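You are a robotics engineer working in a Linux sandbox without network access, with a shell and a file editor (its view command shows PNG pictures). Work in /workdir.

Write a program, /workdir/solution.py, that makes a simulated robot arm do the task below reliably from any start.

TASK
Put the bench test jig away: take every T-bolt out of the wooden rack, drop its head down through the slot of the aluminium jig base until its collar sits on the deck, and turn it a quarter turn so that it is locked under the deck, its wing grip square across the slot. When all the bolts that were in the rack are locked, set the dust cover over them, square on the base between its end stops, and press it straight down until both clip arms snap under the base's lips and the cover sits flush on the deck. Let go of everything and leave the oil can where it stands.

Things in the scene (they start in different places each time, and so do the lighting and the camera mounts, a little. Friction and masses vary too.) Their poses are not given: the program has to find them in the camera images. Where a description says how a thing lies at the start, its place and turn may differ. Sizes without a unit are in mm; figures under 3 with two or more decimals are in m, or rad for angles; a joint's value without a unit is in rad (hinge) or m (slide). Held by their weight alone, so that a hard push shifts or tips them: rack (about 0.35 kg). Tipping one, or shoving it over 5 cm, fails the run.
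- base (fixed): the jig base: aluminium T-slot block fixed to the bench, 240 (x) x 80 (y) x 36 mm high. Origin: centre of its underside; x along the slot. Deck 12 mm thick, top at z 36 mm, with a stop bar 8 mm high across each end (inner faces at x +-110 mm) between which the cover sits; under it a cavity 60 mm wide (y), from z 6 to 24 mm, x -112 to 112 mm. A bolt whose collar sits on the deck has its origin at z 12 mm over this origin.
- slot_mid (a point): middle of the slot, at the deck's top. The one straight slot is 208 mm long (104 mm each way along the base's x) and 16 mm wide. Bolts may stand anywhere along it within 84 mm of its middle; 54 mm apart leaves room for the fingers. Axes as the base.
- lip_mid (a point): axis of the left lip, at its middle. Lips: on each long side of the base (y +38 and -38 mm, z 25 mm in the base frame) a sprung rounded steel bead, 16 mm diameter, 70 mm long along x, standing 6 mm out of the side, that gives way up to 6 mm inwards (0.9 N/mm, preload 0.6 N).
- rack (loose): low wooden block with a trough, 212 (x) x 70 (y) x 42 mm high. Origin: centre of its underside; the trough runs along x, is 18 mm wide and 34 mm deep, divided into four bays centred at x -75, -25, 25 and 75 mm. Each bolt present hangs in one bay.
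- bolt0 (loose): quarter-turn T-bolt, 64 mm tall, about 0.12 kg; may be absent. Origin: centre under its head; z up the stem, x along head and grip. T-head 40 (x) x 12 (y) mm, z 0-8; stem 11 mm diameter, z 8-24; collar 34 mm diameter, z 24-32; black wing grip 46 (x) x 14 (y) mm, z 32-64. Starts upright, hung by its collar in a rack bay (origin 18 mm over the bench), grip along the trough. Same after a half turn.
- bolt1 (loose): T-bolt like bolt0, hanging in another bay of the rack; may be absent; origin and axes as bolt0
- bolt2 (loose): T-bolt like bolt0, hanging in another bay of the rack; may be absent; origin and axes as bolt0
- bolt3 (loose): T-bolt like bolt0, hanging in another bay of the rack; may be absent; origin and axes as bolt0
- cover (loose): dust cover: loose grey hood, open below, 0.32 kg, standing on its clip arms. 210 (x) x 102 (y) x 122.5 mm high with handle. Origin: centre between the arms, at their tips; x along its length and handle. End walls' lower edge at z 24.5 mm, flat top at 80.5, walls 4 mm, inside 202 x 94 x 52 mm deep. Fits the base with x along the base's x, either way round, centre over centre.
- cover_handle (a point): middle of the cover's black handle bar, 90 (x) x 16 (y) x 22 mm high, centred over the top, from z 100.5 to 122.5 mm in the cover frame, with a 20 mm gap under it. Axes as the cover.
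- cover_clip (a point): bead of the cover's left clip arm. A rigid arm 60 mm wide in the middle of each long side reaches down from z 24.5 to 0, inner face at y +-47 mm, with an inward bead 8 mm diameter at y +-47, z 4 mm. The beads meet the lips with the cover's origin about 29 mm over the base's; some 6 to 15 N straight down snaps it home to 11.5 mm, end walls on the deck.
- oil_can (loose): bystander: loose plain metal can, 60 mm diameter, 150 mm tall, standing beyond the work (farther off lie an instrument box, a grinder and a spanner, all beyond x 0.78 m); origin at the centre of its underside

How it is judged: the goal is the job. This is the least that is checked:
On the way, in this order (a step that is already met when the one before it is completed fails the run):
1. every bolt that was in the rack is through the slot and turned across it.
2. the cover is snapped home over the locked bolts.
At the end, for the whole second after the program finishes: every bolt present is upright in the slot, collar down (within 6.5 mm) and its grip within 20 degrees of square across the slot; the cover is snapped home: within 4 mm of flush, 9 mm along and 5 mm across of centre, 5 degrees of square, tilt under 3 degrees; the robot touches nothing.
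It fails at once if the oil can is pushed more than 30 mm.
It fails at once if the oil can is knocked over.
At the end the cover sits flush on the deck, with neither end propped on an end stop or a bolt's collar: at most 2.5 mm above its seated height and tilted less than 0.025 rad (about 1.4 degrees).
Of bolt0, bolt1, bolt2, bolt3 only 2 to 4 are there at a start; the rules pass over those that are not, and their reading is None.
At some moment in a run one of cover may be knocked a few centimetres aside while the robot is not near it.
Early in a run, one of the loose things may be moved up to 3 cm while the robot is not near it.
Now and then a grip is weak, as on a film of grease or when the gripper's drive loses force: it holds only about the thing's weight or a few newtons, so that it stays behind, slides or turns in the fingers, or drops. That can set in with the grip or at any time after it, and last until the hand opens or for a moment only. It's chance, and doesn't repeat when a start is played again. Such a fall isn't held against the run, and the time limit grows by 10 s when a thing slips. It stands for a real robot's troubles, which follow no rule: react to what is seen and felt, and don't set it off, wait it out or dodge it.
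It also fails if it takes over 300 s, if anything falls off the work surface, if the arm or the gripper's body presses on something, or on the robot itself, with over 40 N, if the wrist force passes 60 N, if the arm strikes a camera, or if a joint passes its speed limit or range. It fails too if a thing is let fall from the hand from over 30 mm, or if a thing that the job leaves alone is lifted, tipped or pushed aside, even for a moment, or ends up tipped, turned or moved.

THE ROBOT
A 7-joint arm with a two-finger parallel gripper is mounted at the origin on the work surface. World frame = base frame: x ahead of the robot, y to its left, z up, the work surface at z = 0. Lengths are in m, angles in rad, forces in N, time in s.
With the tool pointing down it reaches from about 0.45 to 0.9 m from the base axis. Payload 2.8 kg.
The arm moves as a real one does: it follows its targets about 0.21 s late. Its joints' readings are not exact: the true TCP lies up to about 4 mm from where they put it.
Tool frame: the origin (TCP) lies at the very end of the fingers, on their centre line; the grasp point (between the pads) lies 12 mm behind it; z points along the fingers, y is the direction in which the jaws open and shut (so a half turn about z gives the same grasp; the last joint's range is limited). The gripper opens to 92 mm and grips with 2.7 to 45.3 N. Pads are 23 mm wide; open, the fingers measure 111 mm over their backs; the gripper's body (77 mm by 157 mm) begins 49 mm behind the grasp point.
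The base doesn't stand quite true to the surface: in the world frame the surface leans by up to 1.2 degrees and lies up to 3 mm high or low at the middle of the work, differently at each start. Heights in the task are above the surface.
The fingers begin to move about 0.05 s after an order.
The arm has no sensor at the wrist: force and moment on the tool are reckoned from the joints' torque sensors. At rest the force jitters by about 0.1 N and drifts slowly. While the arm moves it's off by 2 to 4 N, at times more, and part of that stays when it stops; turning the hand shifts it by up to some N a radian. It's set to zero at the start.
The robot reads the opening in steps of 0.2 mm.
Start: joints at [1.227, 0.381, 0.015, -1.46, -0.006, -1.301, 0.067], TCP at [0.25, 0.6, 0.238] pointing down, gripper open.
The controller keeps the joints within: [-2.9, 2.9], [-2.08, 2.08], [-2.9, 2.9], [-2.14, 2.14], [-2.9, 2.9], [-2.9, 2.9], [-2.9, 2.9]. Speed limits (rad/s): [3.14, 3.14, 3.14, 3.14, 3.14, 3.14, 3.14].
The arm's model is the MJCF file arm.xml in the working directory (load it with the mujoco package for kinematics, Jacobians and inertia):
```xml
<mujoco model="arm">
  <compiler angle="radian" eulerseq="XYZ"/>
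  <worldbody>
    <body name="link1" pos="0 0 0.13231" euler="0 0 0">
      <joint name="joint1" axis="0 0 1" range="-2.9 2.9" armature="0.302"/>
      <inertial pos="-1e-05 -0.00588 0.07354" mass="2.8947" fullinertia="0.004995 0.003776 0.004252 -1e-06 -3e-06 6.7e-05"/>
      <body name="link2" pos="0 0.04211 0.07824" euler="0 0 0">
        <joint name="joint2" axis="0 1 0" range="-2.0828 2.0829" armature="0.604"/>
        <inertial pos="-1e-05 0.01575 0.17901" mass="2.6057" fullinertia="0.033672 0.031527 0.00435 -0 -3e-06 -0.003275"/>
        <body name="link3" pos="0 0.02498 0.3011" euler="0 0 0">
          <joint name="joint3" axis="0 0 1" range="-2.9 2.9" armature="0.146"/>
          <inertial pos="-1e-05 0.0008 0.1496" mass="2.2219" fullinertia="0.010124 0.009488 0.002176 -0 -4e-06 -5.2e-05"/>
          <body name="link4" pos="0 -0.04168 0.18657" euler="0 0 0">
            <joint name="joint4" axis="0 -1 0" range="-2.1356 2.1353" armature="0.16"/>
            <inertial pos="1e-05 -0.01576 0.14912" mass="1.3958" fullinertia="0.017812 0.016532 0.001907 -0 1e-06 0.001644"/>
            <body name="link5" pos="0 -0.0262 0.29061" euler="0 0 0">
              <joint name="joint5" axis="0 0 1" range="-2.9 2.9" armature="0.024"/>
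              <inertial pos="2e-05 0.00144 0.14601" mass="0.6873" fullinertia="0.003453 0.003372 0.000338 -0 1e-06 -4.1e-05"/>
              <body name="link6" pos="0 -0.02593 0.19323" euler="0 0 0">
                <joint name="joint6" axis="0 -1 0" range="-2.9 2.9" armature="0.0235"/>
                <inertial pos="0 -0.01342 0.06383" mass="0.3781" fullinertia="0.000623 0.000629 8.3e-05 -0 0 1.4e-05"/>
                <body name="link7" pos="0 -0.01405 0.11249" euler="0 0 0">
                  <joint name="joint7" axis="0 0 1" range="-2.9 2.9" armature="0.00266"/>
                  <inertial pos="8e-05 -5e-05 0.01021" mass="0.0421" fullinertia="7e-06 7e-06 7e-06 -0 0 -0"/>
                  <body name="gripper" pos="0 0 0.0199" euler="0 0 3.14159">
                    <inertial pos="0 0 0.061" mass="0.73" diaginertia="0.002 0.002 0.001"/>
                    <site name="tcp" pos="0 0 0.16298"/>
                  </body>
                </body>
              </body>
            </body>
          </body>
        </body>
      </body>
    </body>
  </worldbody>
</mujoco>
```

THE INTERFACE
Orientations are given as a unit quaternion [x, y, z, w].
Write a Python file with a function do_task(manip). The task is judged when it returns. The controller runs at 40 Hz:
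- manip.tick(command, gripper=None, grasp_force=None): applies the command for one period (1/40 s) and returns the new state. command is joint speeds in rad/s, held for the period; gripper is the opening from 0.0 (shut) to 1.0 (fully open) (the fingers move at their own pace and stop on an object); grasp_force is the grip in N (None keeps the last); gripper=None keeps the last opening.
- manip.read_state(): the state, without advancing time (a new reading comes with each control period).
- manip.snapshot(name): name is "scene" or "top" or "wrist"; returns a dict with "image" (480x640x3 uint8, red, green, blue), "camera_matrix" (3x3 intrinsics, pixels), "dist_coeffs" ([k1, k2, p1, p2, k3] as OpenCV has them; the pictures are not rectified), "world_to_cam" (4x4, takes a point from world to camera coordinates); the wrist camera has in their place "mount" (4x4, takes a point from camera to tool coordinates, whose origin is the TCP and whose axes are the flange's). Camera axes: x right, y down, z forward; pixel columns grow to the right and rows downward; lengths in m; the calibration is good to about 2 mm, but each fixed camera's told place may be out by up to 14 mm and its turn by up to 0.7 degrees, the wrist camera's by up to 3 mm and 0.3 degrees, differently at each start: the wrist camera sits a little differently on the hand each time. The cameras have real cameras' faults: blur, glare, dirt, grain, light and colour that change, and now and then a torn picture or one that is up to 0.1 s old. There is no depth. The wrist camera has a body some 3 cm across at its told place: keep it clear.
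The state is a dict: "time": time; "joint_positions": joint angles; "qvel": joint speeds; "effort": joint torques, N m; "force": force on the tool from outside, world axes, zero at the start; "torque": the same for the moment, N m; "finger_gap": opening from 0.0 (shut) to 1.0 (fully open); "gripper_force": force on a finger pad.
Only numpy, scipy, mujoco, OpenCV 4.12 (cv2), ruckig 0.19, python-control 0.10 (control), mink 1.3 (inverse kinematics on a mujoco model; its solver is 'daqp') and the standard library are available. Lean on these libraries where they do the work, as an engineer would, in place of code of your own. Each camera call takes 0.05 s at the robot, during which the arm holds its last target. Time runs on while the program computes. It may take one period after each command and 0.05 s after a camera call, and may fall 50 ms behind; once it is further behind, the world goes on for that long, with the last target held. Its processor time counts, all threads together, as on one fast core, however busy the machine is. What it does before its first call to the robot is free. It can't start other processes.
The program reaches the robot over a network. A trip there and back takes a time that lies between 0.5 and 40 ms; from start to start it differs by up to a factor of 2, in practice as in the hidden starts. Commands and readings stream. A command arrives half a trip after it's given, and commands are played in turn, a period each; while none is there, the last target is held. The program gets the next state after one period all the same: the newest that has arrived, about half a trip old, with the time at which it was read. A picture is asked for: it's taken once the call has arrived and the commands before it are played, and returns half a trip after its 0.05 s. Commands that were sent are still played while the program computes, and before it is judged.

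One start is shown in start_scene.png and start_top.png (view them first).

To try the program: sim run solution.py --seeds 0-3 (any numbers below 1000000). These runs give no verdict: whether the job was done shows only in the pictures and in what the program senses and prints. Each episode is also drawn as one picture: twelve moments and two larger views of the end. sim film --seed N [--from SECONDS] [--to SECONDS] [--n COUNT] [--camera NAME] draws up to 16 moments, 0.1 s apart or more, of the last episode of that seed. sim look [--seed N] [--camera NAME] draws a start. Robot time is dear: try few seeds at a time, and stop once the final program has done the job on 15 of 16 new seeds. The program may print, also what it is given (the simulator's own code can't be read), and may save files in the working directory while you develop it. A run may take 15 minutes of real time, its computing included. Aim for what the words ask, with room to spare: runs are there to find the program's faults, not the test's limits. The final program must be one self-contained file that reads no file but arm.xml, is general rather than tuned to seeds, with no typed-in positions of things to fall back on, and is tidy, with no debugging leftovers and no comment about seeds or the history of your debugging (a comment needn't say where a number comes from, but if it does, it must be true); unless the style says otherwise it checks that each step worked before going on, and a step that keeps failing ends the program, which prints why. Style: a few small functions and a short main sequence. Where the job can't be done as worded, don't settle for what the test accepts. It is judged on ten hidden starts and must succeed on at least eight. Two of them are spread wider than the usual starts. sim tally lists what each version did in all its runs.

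View /workdir/start_scene.png

View /workdir/start_top.png

```bash
cd /workdir; ls -la; cat arm.xml | head -5; sim --help; sim run --help; sim look --help; sim film --help; nproc; python -V
```

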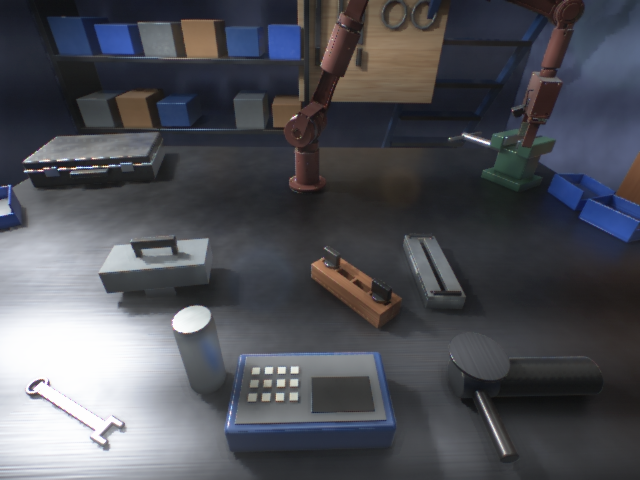

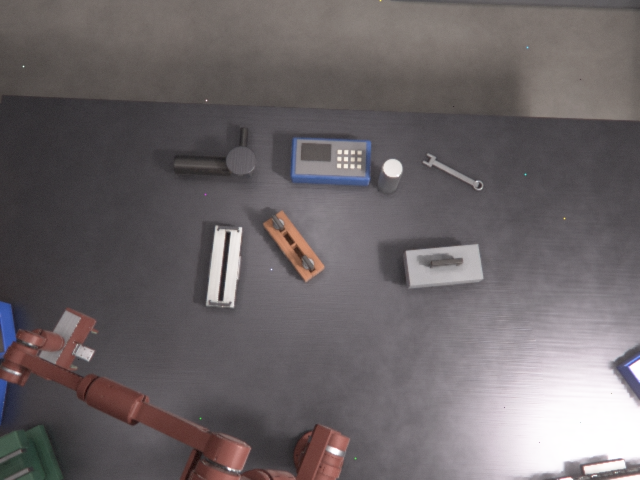

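```text
total 692
drwxr-xr-x  3 agent agent   4096 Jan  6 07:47 .
drwxr-xr-x 23 root  root    4096 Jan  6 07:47 ..
-rw-r--r--  1 agent agent   2398 Jan  1  1970 arm.xml
drwxr-xr-x  2 agent agent   4096 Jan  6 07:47 pics
-rw-r--r--  1 agent agent 316982 Jan  1  1970 start_scene.png
-rw-r--r--  1 agent agent 371394 Jan  1  1970 start_top.png
<mujoco model="arm">
  <compiler angle="radian" eulerseq="XYZ"/>
  <worldbody>
    <body name="link1" pos="0 0 0.13231" euler="0 0 0">
      <joint name="joint1" axis="0 0 1" range="-2.9 2.9" armature="0.302"/>
usage: sim [-h] {run,look,film,tally} ...

positional arguments:
  {run,look,film,tally}

options:
  -h, --help            show this help message and exit
usage: sim run [-h] [--seeds SEEDS] [--film] program

positional arguments:
  program

options:
  -h, --help     show this help message and exit
  --seeds SEEDS
  --film
usage: sim look [-h] [--seed SEED] [--camera CAMERA]

options:
  -h, --help       show this help message and exit
  --seed SEED
  --camera CAMERA
usage: sim film [-h] [--seed SEED] [--from START] [--to STOP] [--n N]
                [--camera CAMERA]

options:
  -h, --help       show this help message and exit
  --seed SEED
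  --from START
  --to STOP
  --n N
  --camera CAMERA
4
Python 3.13.15
```

```bash
cd /workdir; for s in 0 1 2 3 4 5 6 7; do sim look --seed $s --camera top; done; sim look --seed 0 --camera wrist; sim look --seed 1; ls pics; sim tally
```

```text
picture: /workdir/pics/look_1.png
picture: /workdir/pics/look_2.png
picture: /workdir/pics/look_3.png
picture: /workdir/pics/look_4.png
picture: /workdir/pics/look_5.png
picture: /workdir/pics/look_6.png
picture: /workdir/pics/look_7.png
picture: /workdir/pics/look_8.png
picture: /workdir/pics/look_9.png
picture: /workdir/pics/look_10.png
look_1.png
look_10.png
look_2.png
look_3.png
look_4.png
look_5.png
look_6.png
look_7.png
look_8.png
look_9.png
no runs yet
```

```bash
cd /workdir; for s in 8 9 10 11 12 13 14 15; do sim look --seed $s --camera top; done; cat > mont.py <<'E'
import cv2,sys,numpy as np
out,cols=sys.argv[1],int(sys.argv[2])
ims=[cv2.imread(f) for f in sys.argv[3:]]
while len(ims)%cols: ims.append(ims[0]*0)
cv2.imwrite(out,np.vstack([np.hstack(ims[i:i+cols]) for i in range(0,len(ims),cols)]))
E
python mont.py m.png 3 pics/look_{1..9}.png;python mont.py m2.png 3 pics/look_{10..18}.png; python -c "
import cv2;print(cv2.imread('pics/look_1.png').shape)"
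```

View /workdir/m.png

View /workdir/m2.png

```text
picture: /workdir/pics/look_11.png
picture: /workdir/pics/look_12.png
picture: /workdir/pics/look_13.png
picture: /workdir/pics/look_14.png
picture: /workdir/pics/look_15.png
picture: /workdir/pics/look_16.png
picture: /workdir/pics/look_17.png
picture: /workdir/pics/look_18.png
(480, 640, 3)
```

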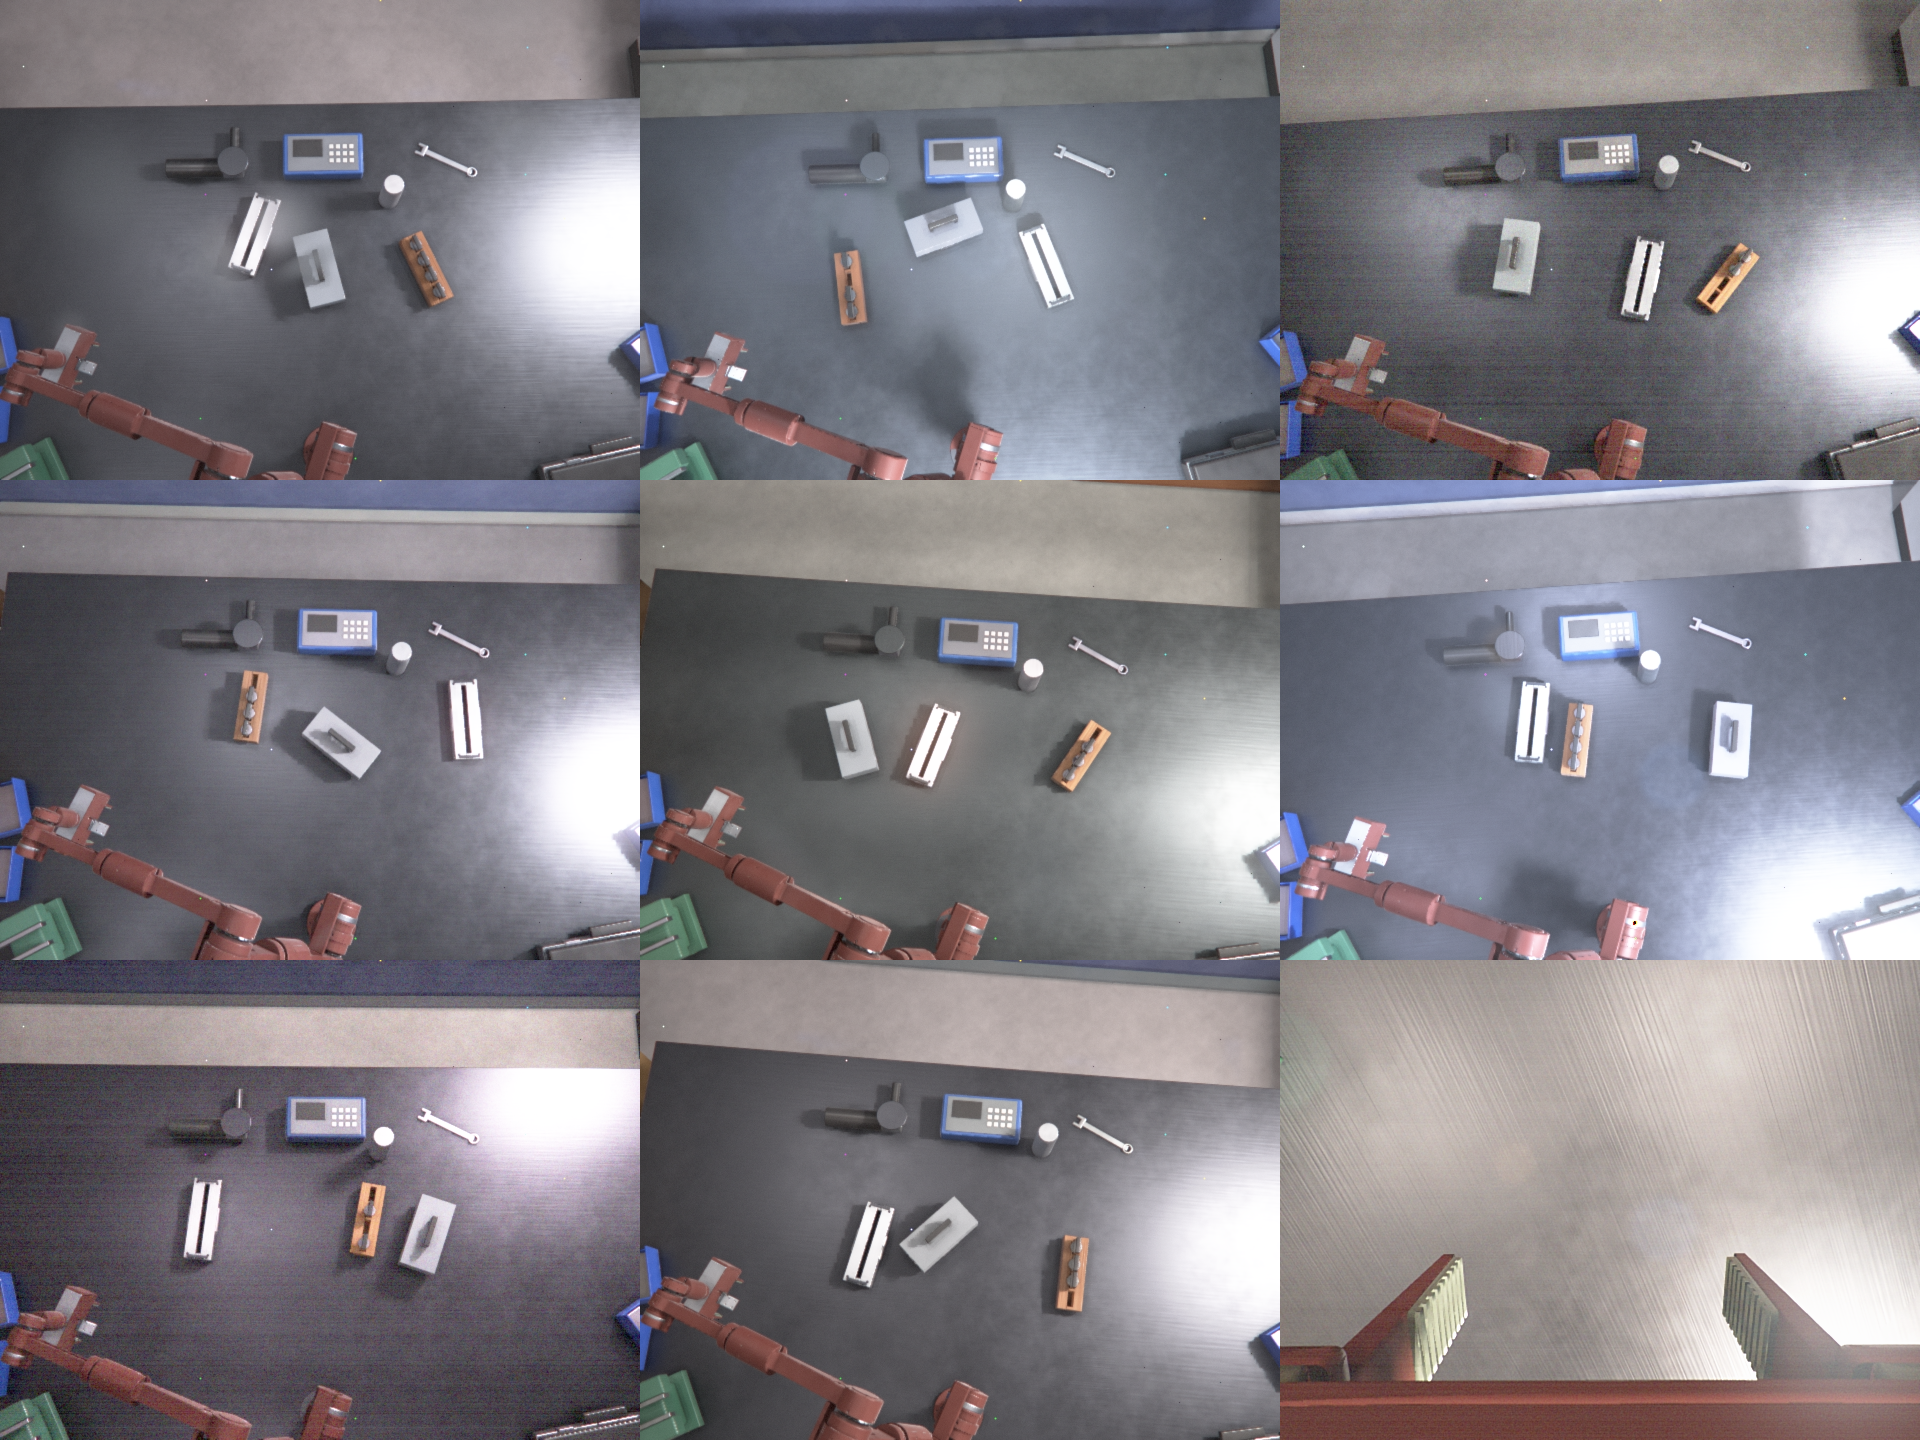

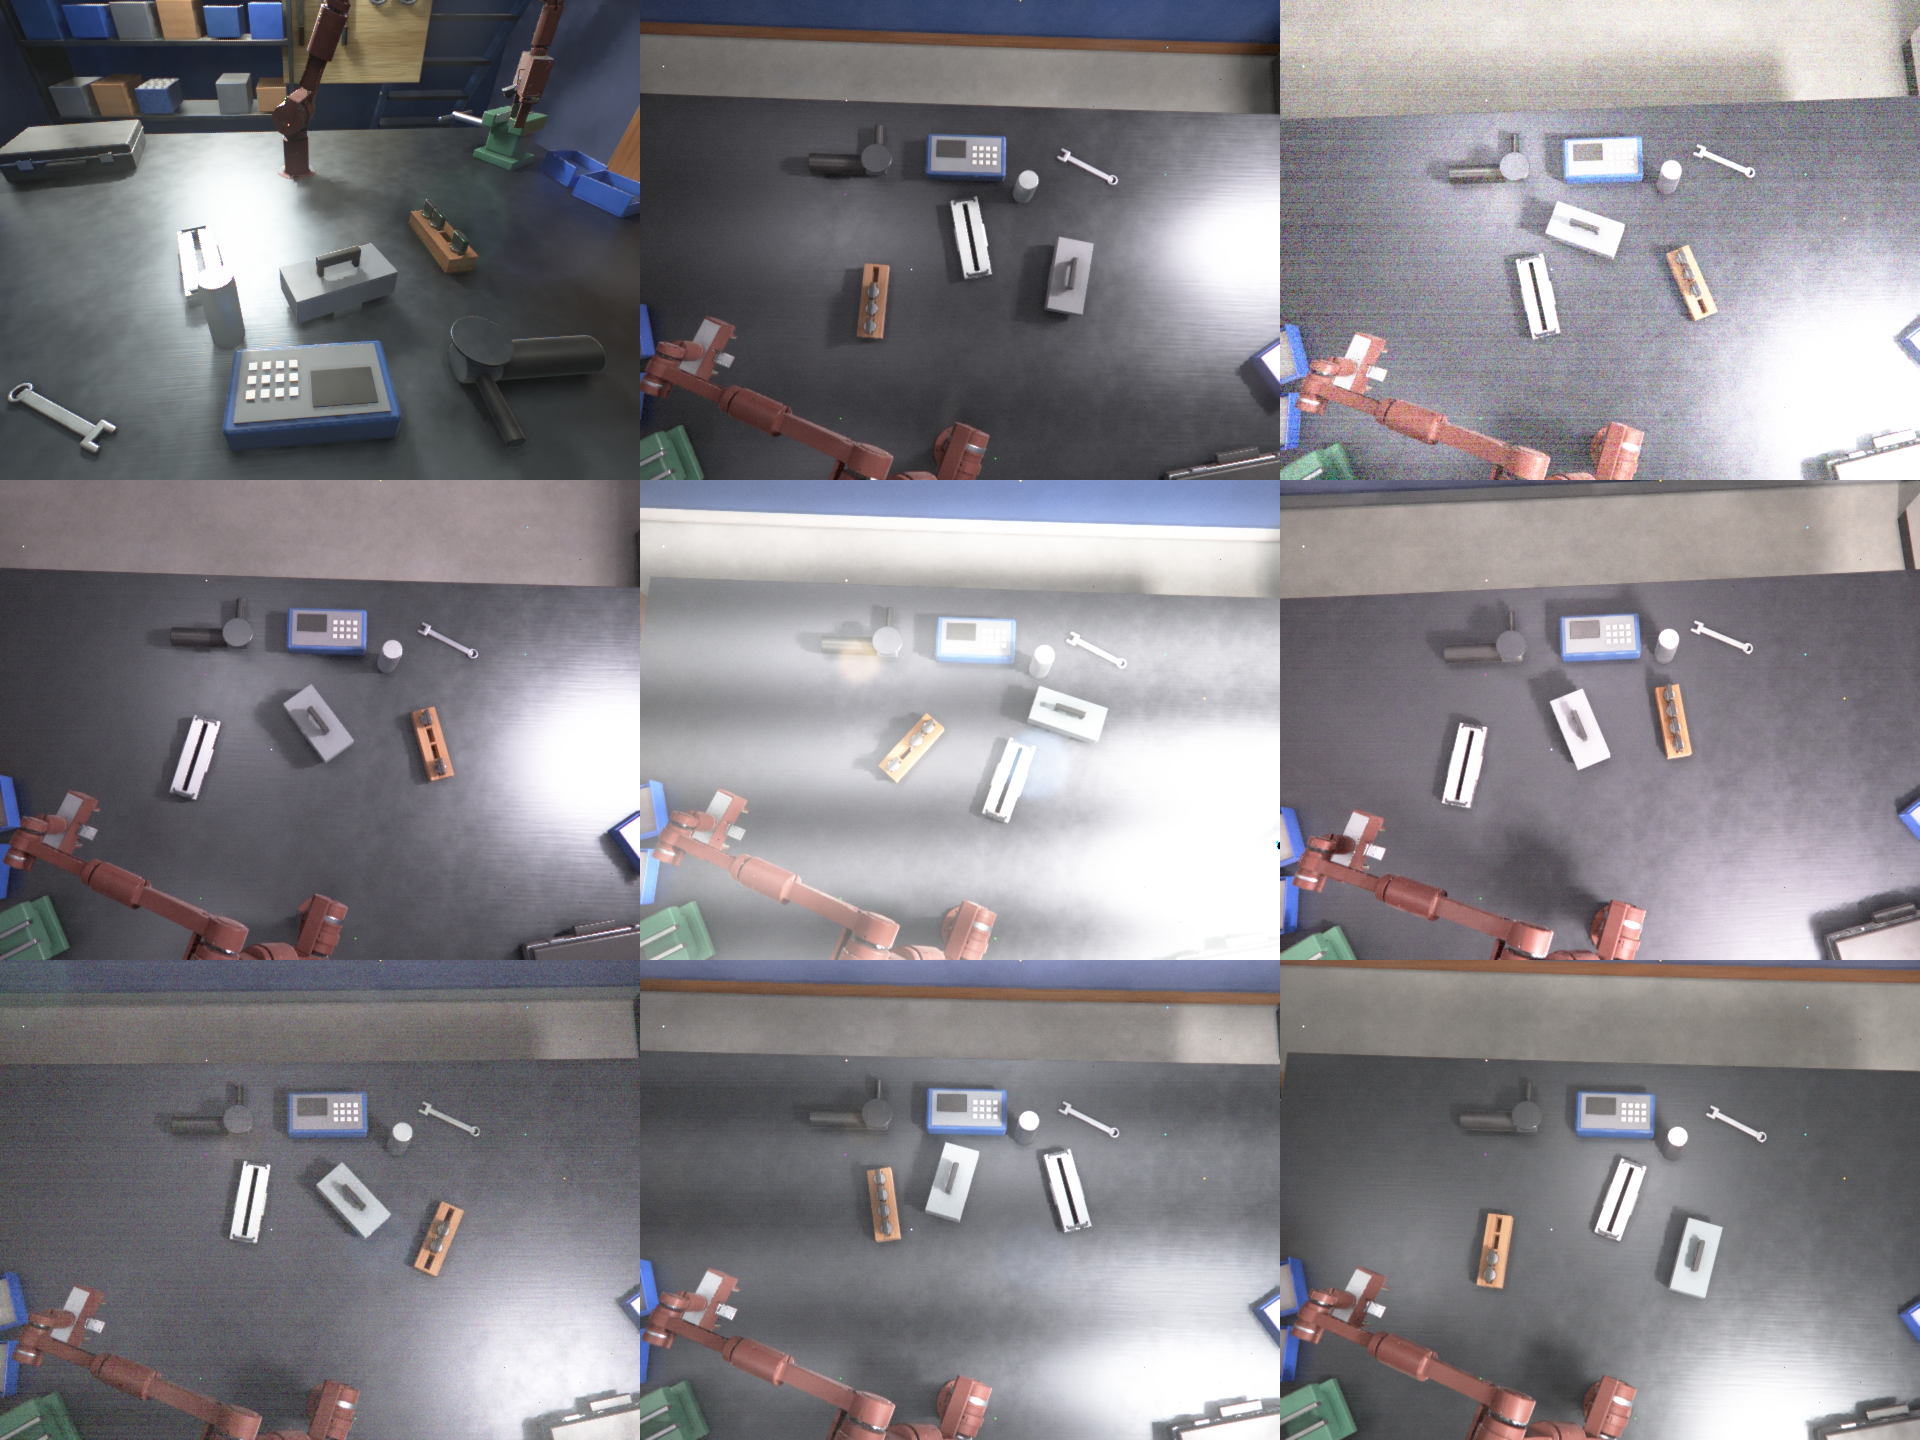

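```bash
cd /workdir; mkdir -p data; cat > probe.py <<'E'
import numpy as np, mujoco, pickle, time, os
from scipy.spatial.transform import Rotation as Rot
M=mujoco.MjModel.from_xml_path('arm.xml'); D=mujoco.MjData(M)
def fk(q):
    D.qpos[:]=q; mujoco.mj_kinematics(M,D); mujoco.mj_comPos(M,D)
    T=np.eye(4); T[:3,:3]=D.site_xmat[0].reshape(3,3); T[:3,3]=D.site_xpos[0]; return T
def ik(T,q):
    q=q.copy()
    for _ in range(50):
        C=fk(q); e=np.r_[T[:3,3]-C[:3,3],Rot.from_matrix(T[:3,:3]@C[:3,:3].T).as_rotvec()]
        J=np.zeros((6,7)); mujoco.mj_jacSite(M,D,J[:3],J[3:],0); J[:,2]=0
        q+=J.T@np.linalg.solve(J@J.T+1e-5*np.eye(6),e)
    return q
def do_task(m):
    s=m.read_state(); q=np.array(s['joint_positions']); T0=fk(q); print(T0)
    shots=[];log=[]
    def shot(n):
        d=m.snapshot(n); d['q']=np.array(m.read_state()['joint_positions']); d['name']=n; shots.append(d); return d
    for n in ['top','top','top','scene','scene','scene','wrist']:
        d=shot(n)
    for i in (0,3,6): print({k:np.round(v,4) for k,v in shots[i].items() if k not in('image','name')})
    def go(q1,t):
        nonlocal q
        N=int(t*40); q0=q.copy()
        for i in range(1,N+25):
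            u=min(i/N,1); qn=q0+(q1-q0)*(10*u**3-15*u**4+6*u**5)
            s=m.tick((qn-q)*40); q=qn; log.append((q.copy(),s))
    for x,y in [(.55,.3),(.55,.1),(.55,-.1),(.55,-.3)]:
        T=np.eye(4); T[:3,:3]=Rot.from_euler('z',-1.227).as_matrix()@T0[:3,:3]; T[:3,3]=x,y,.22
        go(ik(T,q),1.5); shot('wrist')
    pickle.dump((shots,log),open('data/p%d.pkl'%len(os.listdir('data')),'wb'))
E
time sim run probe.py --seeds 11; ls data pics
```

```text
seed 11: ran (10.41 s)
  peaks (forces smoothed over 0.04 s; joint_speed as a share of its limit): {'wrist_N': 1.14, 'joint_speed': 0.27}
  printed:
    [[ 3.84905803e-01  9.22955267e-01 -1.04789273e-03  2.50106913e-01]
     [ 9.22955764e-01 -3.84906036e-01 -2.31217909e-05  6.00943001e-01]
     [-4.24680616e-04 -9.58258924e-04 -9.99999451e-01  2.36495081e-01]
     [ 0.00000000e+00  0.00000000e+00  0.00000000e+00  1.00000000e+00]]
    {'camera_matrix': array([[610. ,   0. , 319.6],
           [  0. , 610. , 251.1],
           [  0. ,   0. ,   1. ]]), 'dist_coeffs': array([0.0198, 0.    , 0.    , 0.    , 0.    ]), 'world_to_cam': array([[ 0.0411, -0.9991,  0.0061,  0.0143],
           [-0.9776, -0.0415, -0.2063,  0.5467],
           [ 0.2064,  0.0025, -0.9785,  1.7386],
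           [ 0.    ,  0.    ,  0.    ,  1.    ]]), 'q': array([ 1.2256,  0.3837,  0.0176, -1.4599, -0.0059, -1.2983,  0.0678])}
    {'camera_matrix': array([[336.7111,   0.    , 319.5   ],
           [  0.    , 336.7111, 239.5   ],
           [  0.    ,   0.    ,   1.    ]]), 'dist_coeffs': array([ 0.003 , -0.0001,  0.    ,  0.    ,  0.    ]), 'world_to_cam': array([[ 0.0024,  1.    , -0.0078, -0.0239],
           [ 0.6081, -0.0076, -0.7938, -0.2603],
           [-0.7938, -0.0029, -0.6081,  1.2175],
           [ 0.    ,  0.    ,  0.    ,  1.    ]]), 'q': array([ 1.2255,  0.3837,  0.0176, -1.46  , -0.0059, -1.2983,  0.0678])}
    {'camera_matrix': array([[438.6933,   0.    , 319.5   ],
           [  0.    , 440.16  , 239.5   ],
           [  0.    ,   0.    ,   1.    ]]), 'dist_coeffs': array([-0.0415,  0.055 ,  0.    ,  0.    ,  0.    ]), 'mount': array([[-1.000e-03, -9.666e-01, -2.564e-01,  6.720e-02],
           [ 1.000e+00, -1.100e-03,  2.000e-04,  3.300e-03],
           [-5.000e-04, -2.564e-01,  9.666e-01, -1.429e-01],
           [ 0.000e+00,  0.000e+00,  0.000e+00,  1.000e+00]]), 'q': array([ 1.2255,  0.3837,  0.0177, -1.4599, -0.0058, -1.2983,  0.0678])}
seed 11 drawn, picture: /workdir/pics/film_1_11.png
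1 run
data:
p0.pkl

pics:
film_1_11.png
look_1.png
look_10.png
look_11.png
look_12.png
look_13.png
look_14.png
look_15.png
look_16.png
look_17.png
look_18.png
look_2.png
look_3.png
look_4.png
look_5.png
look_6.png
look_7.png
look_8.png
look_9.png

real	0m10.561s
user	0m0.027s
sys	0m0.003s
```

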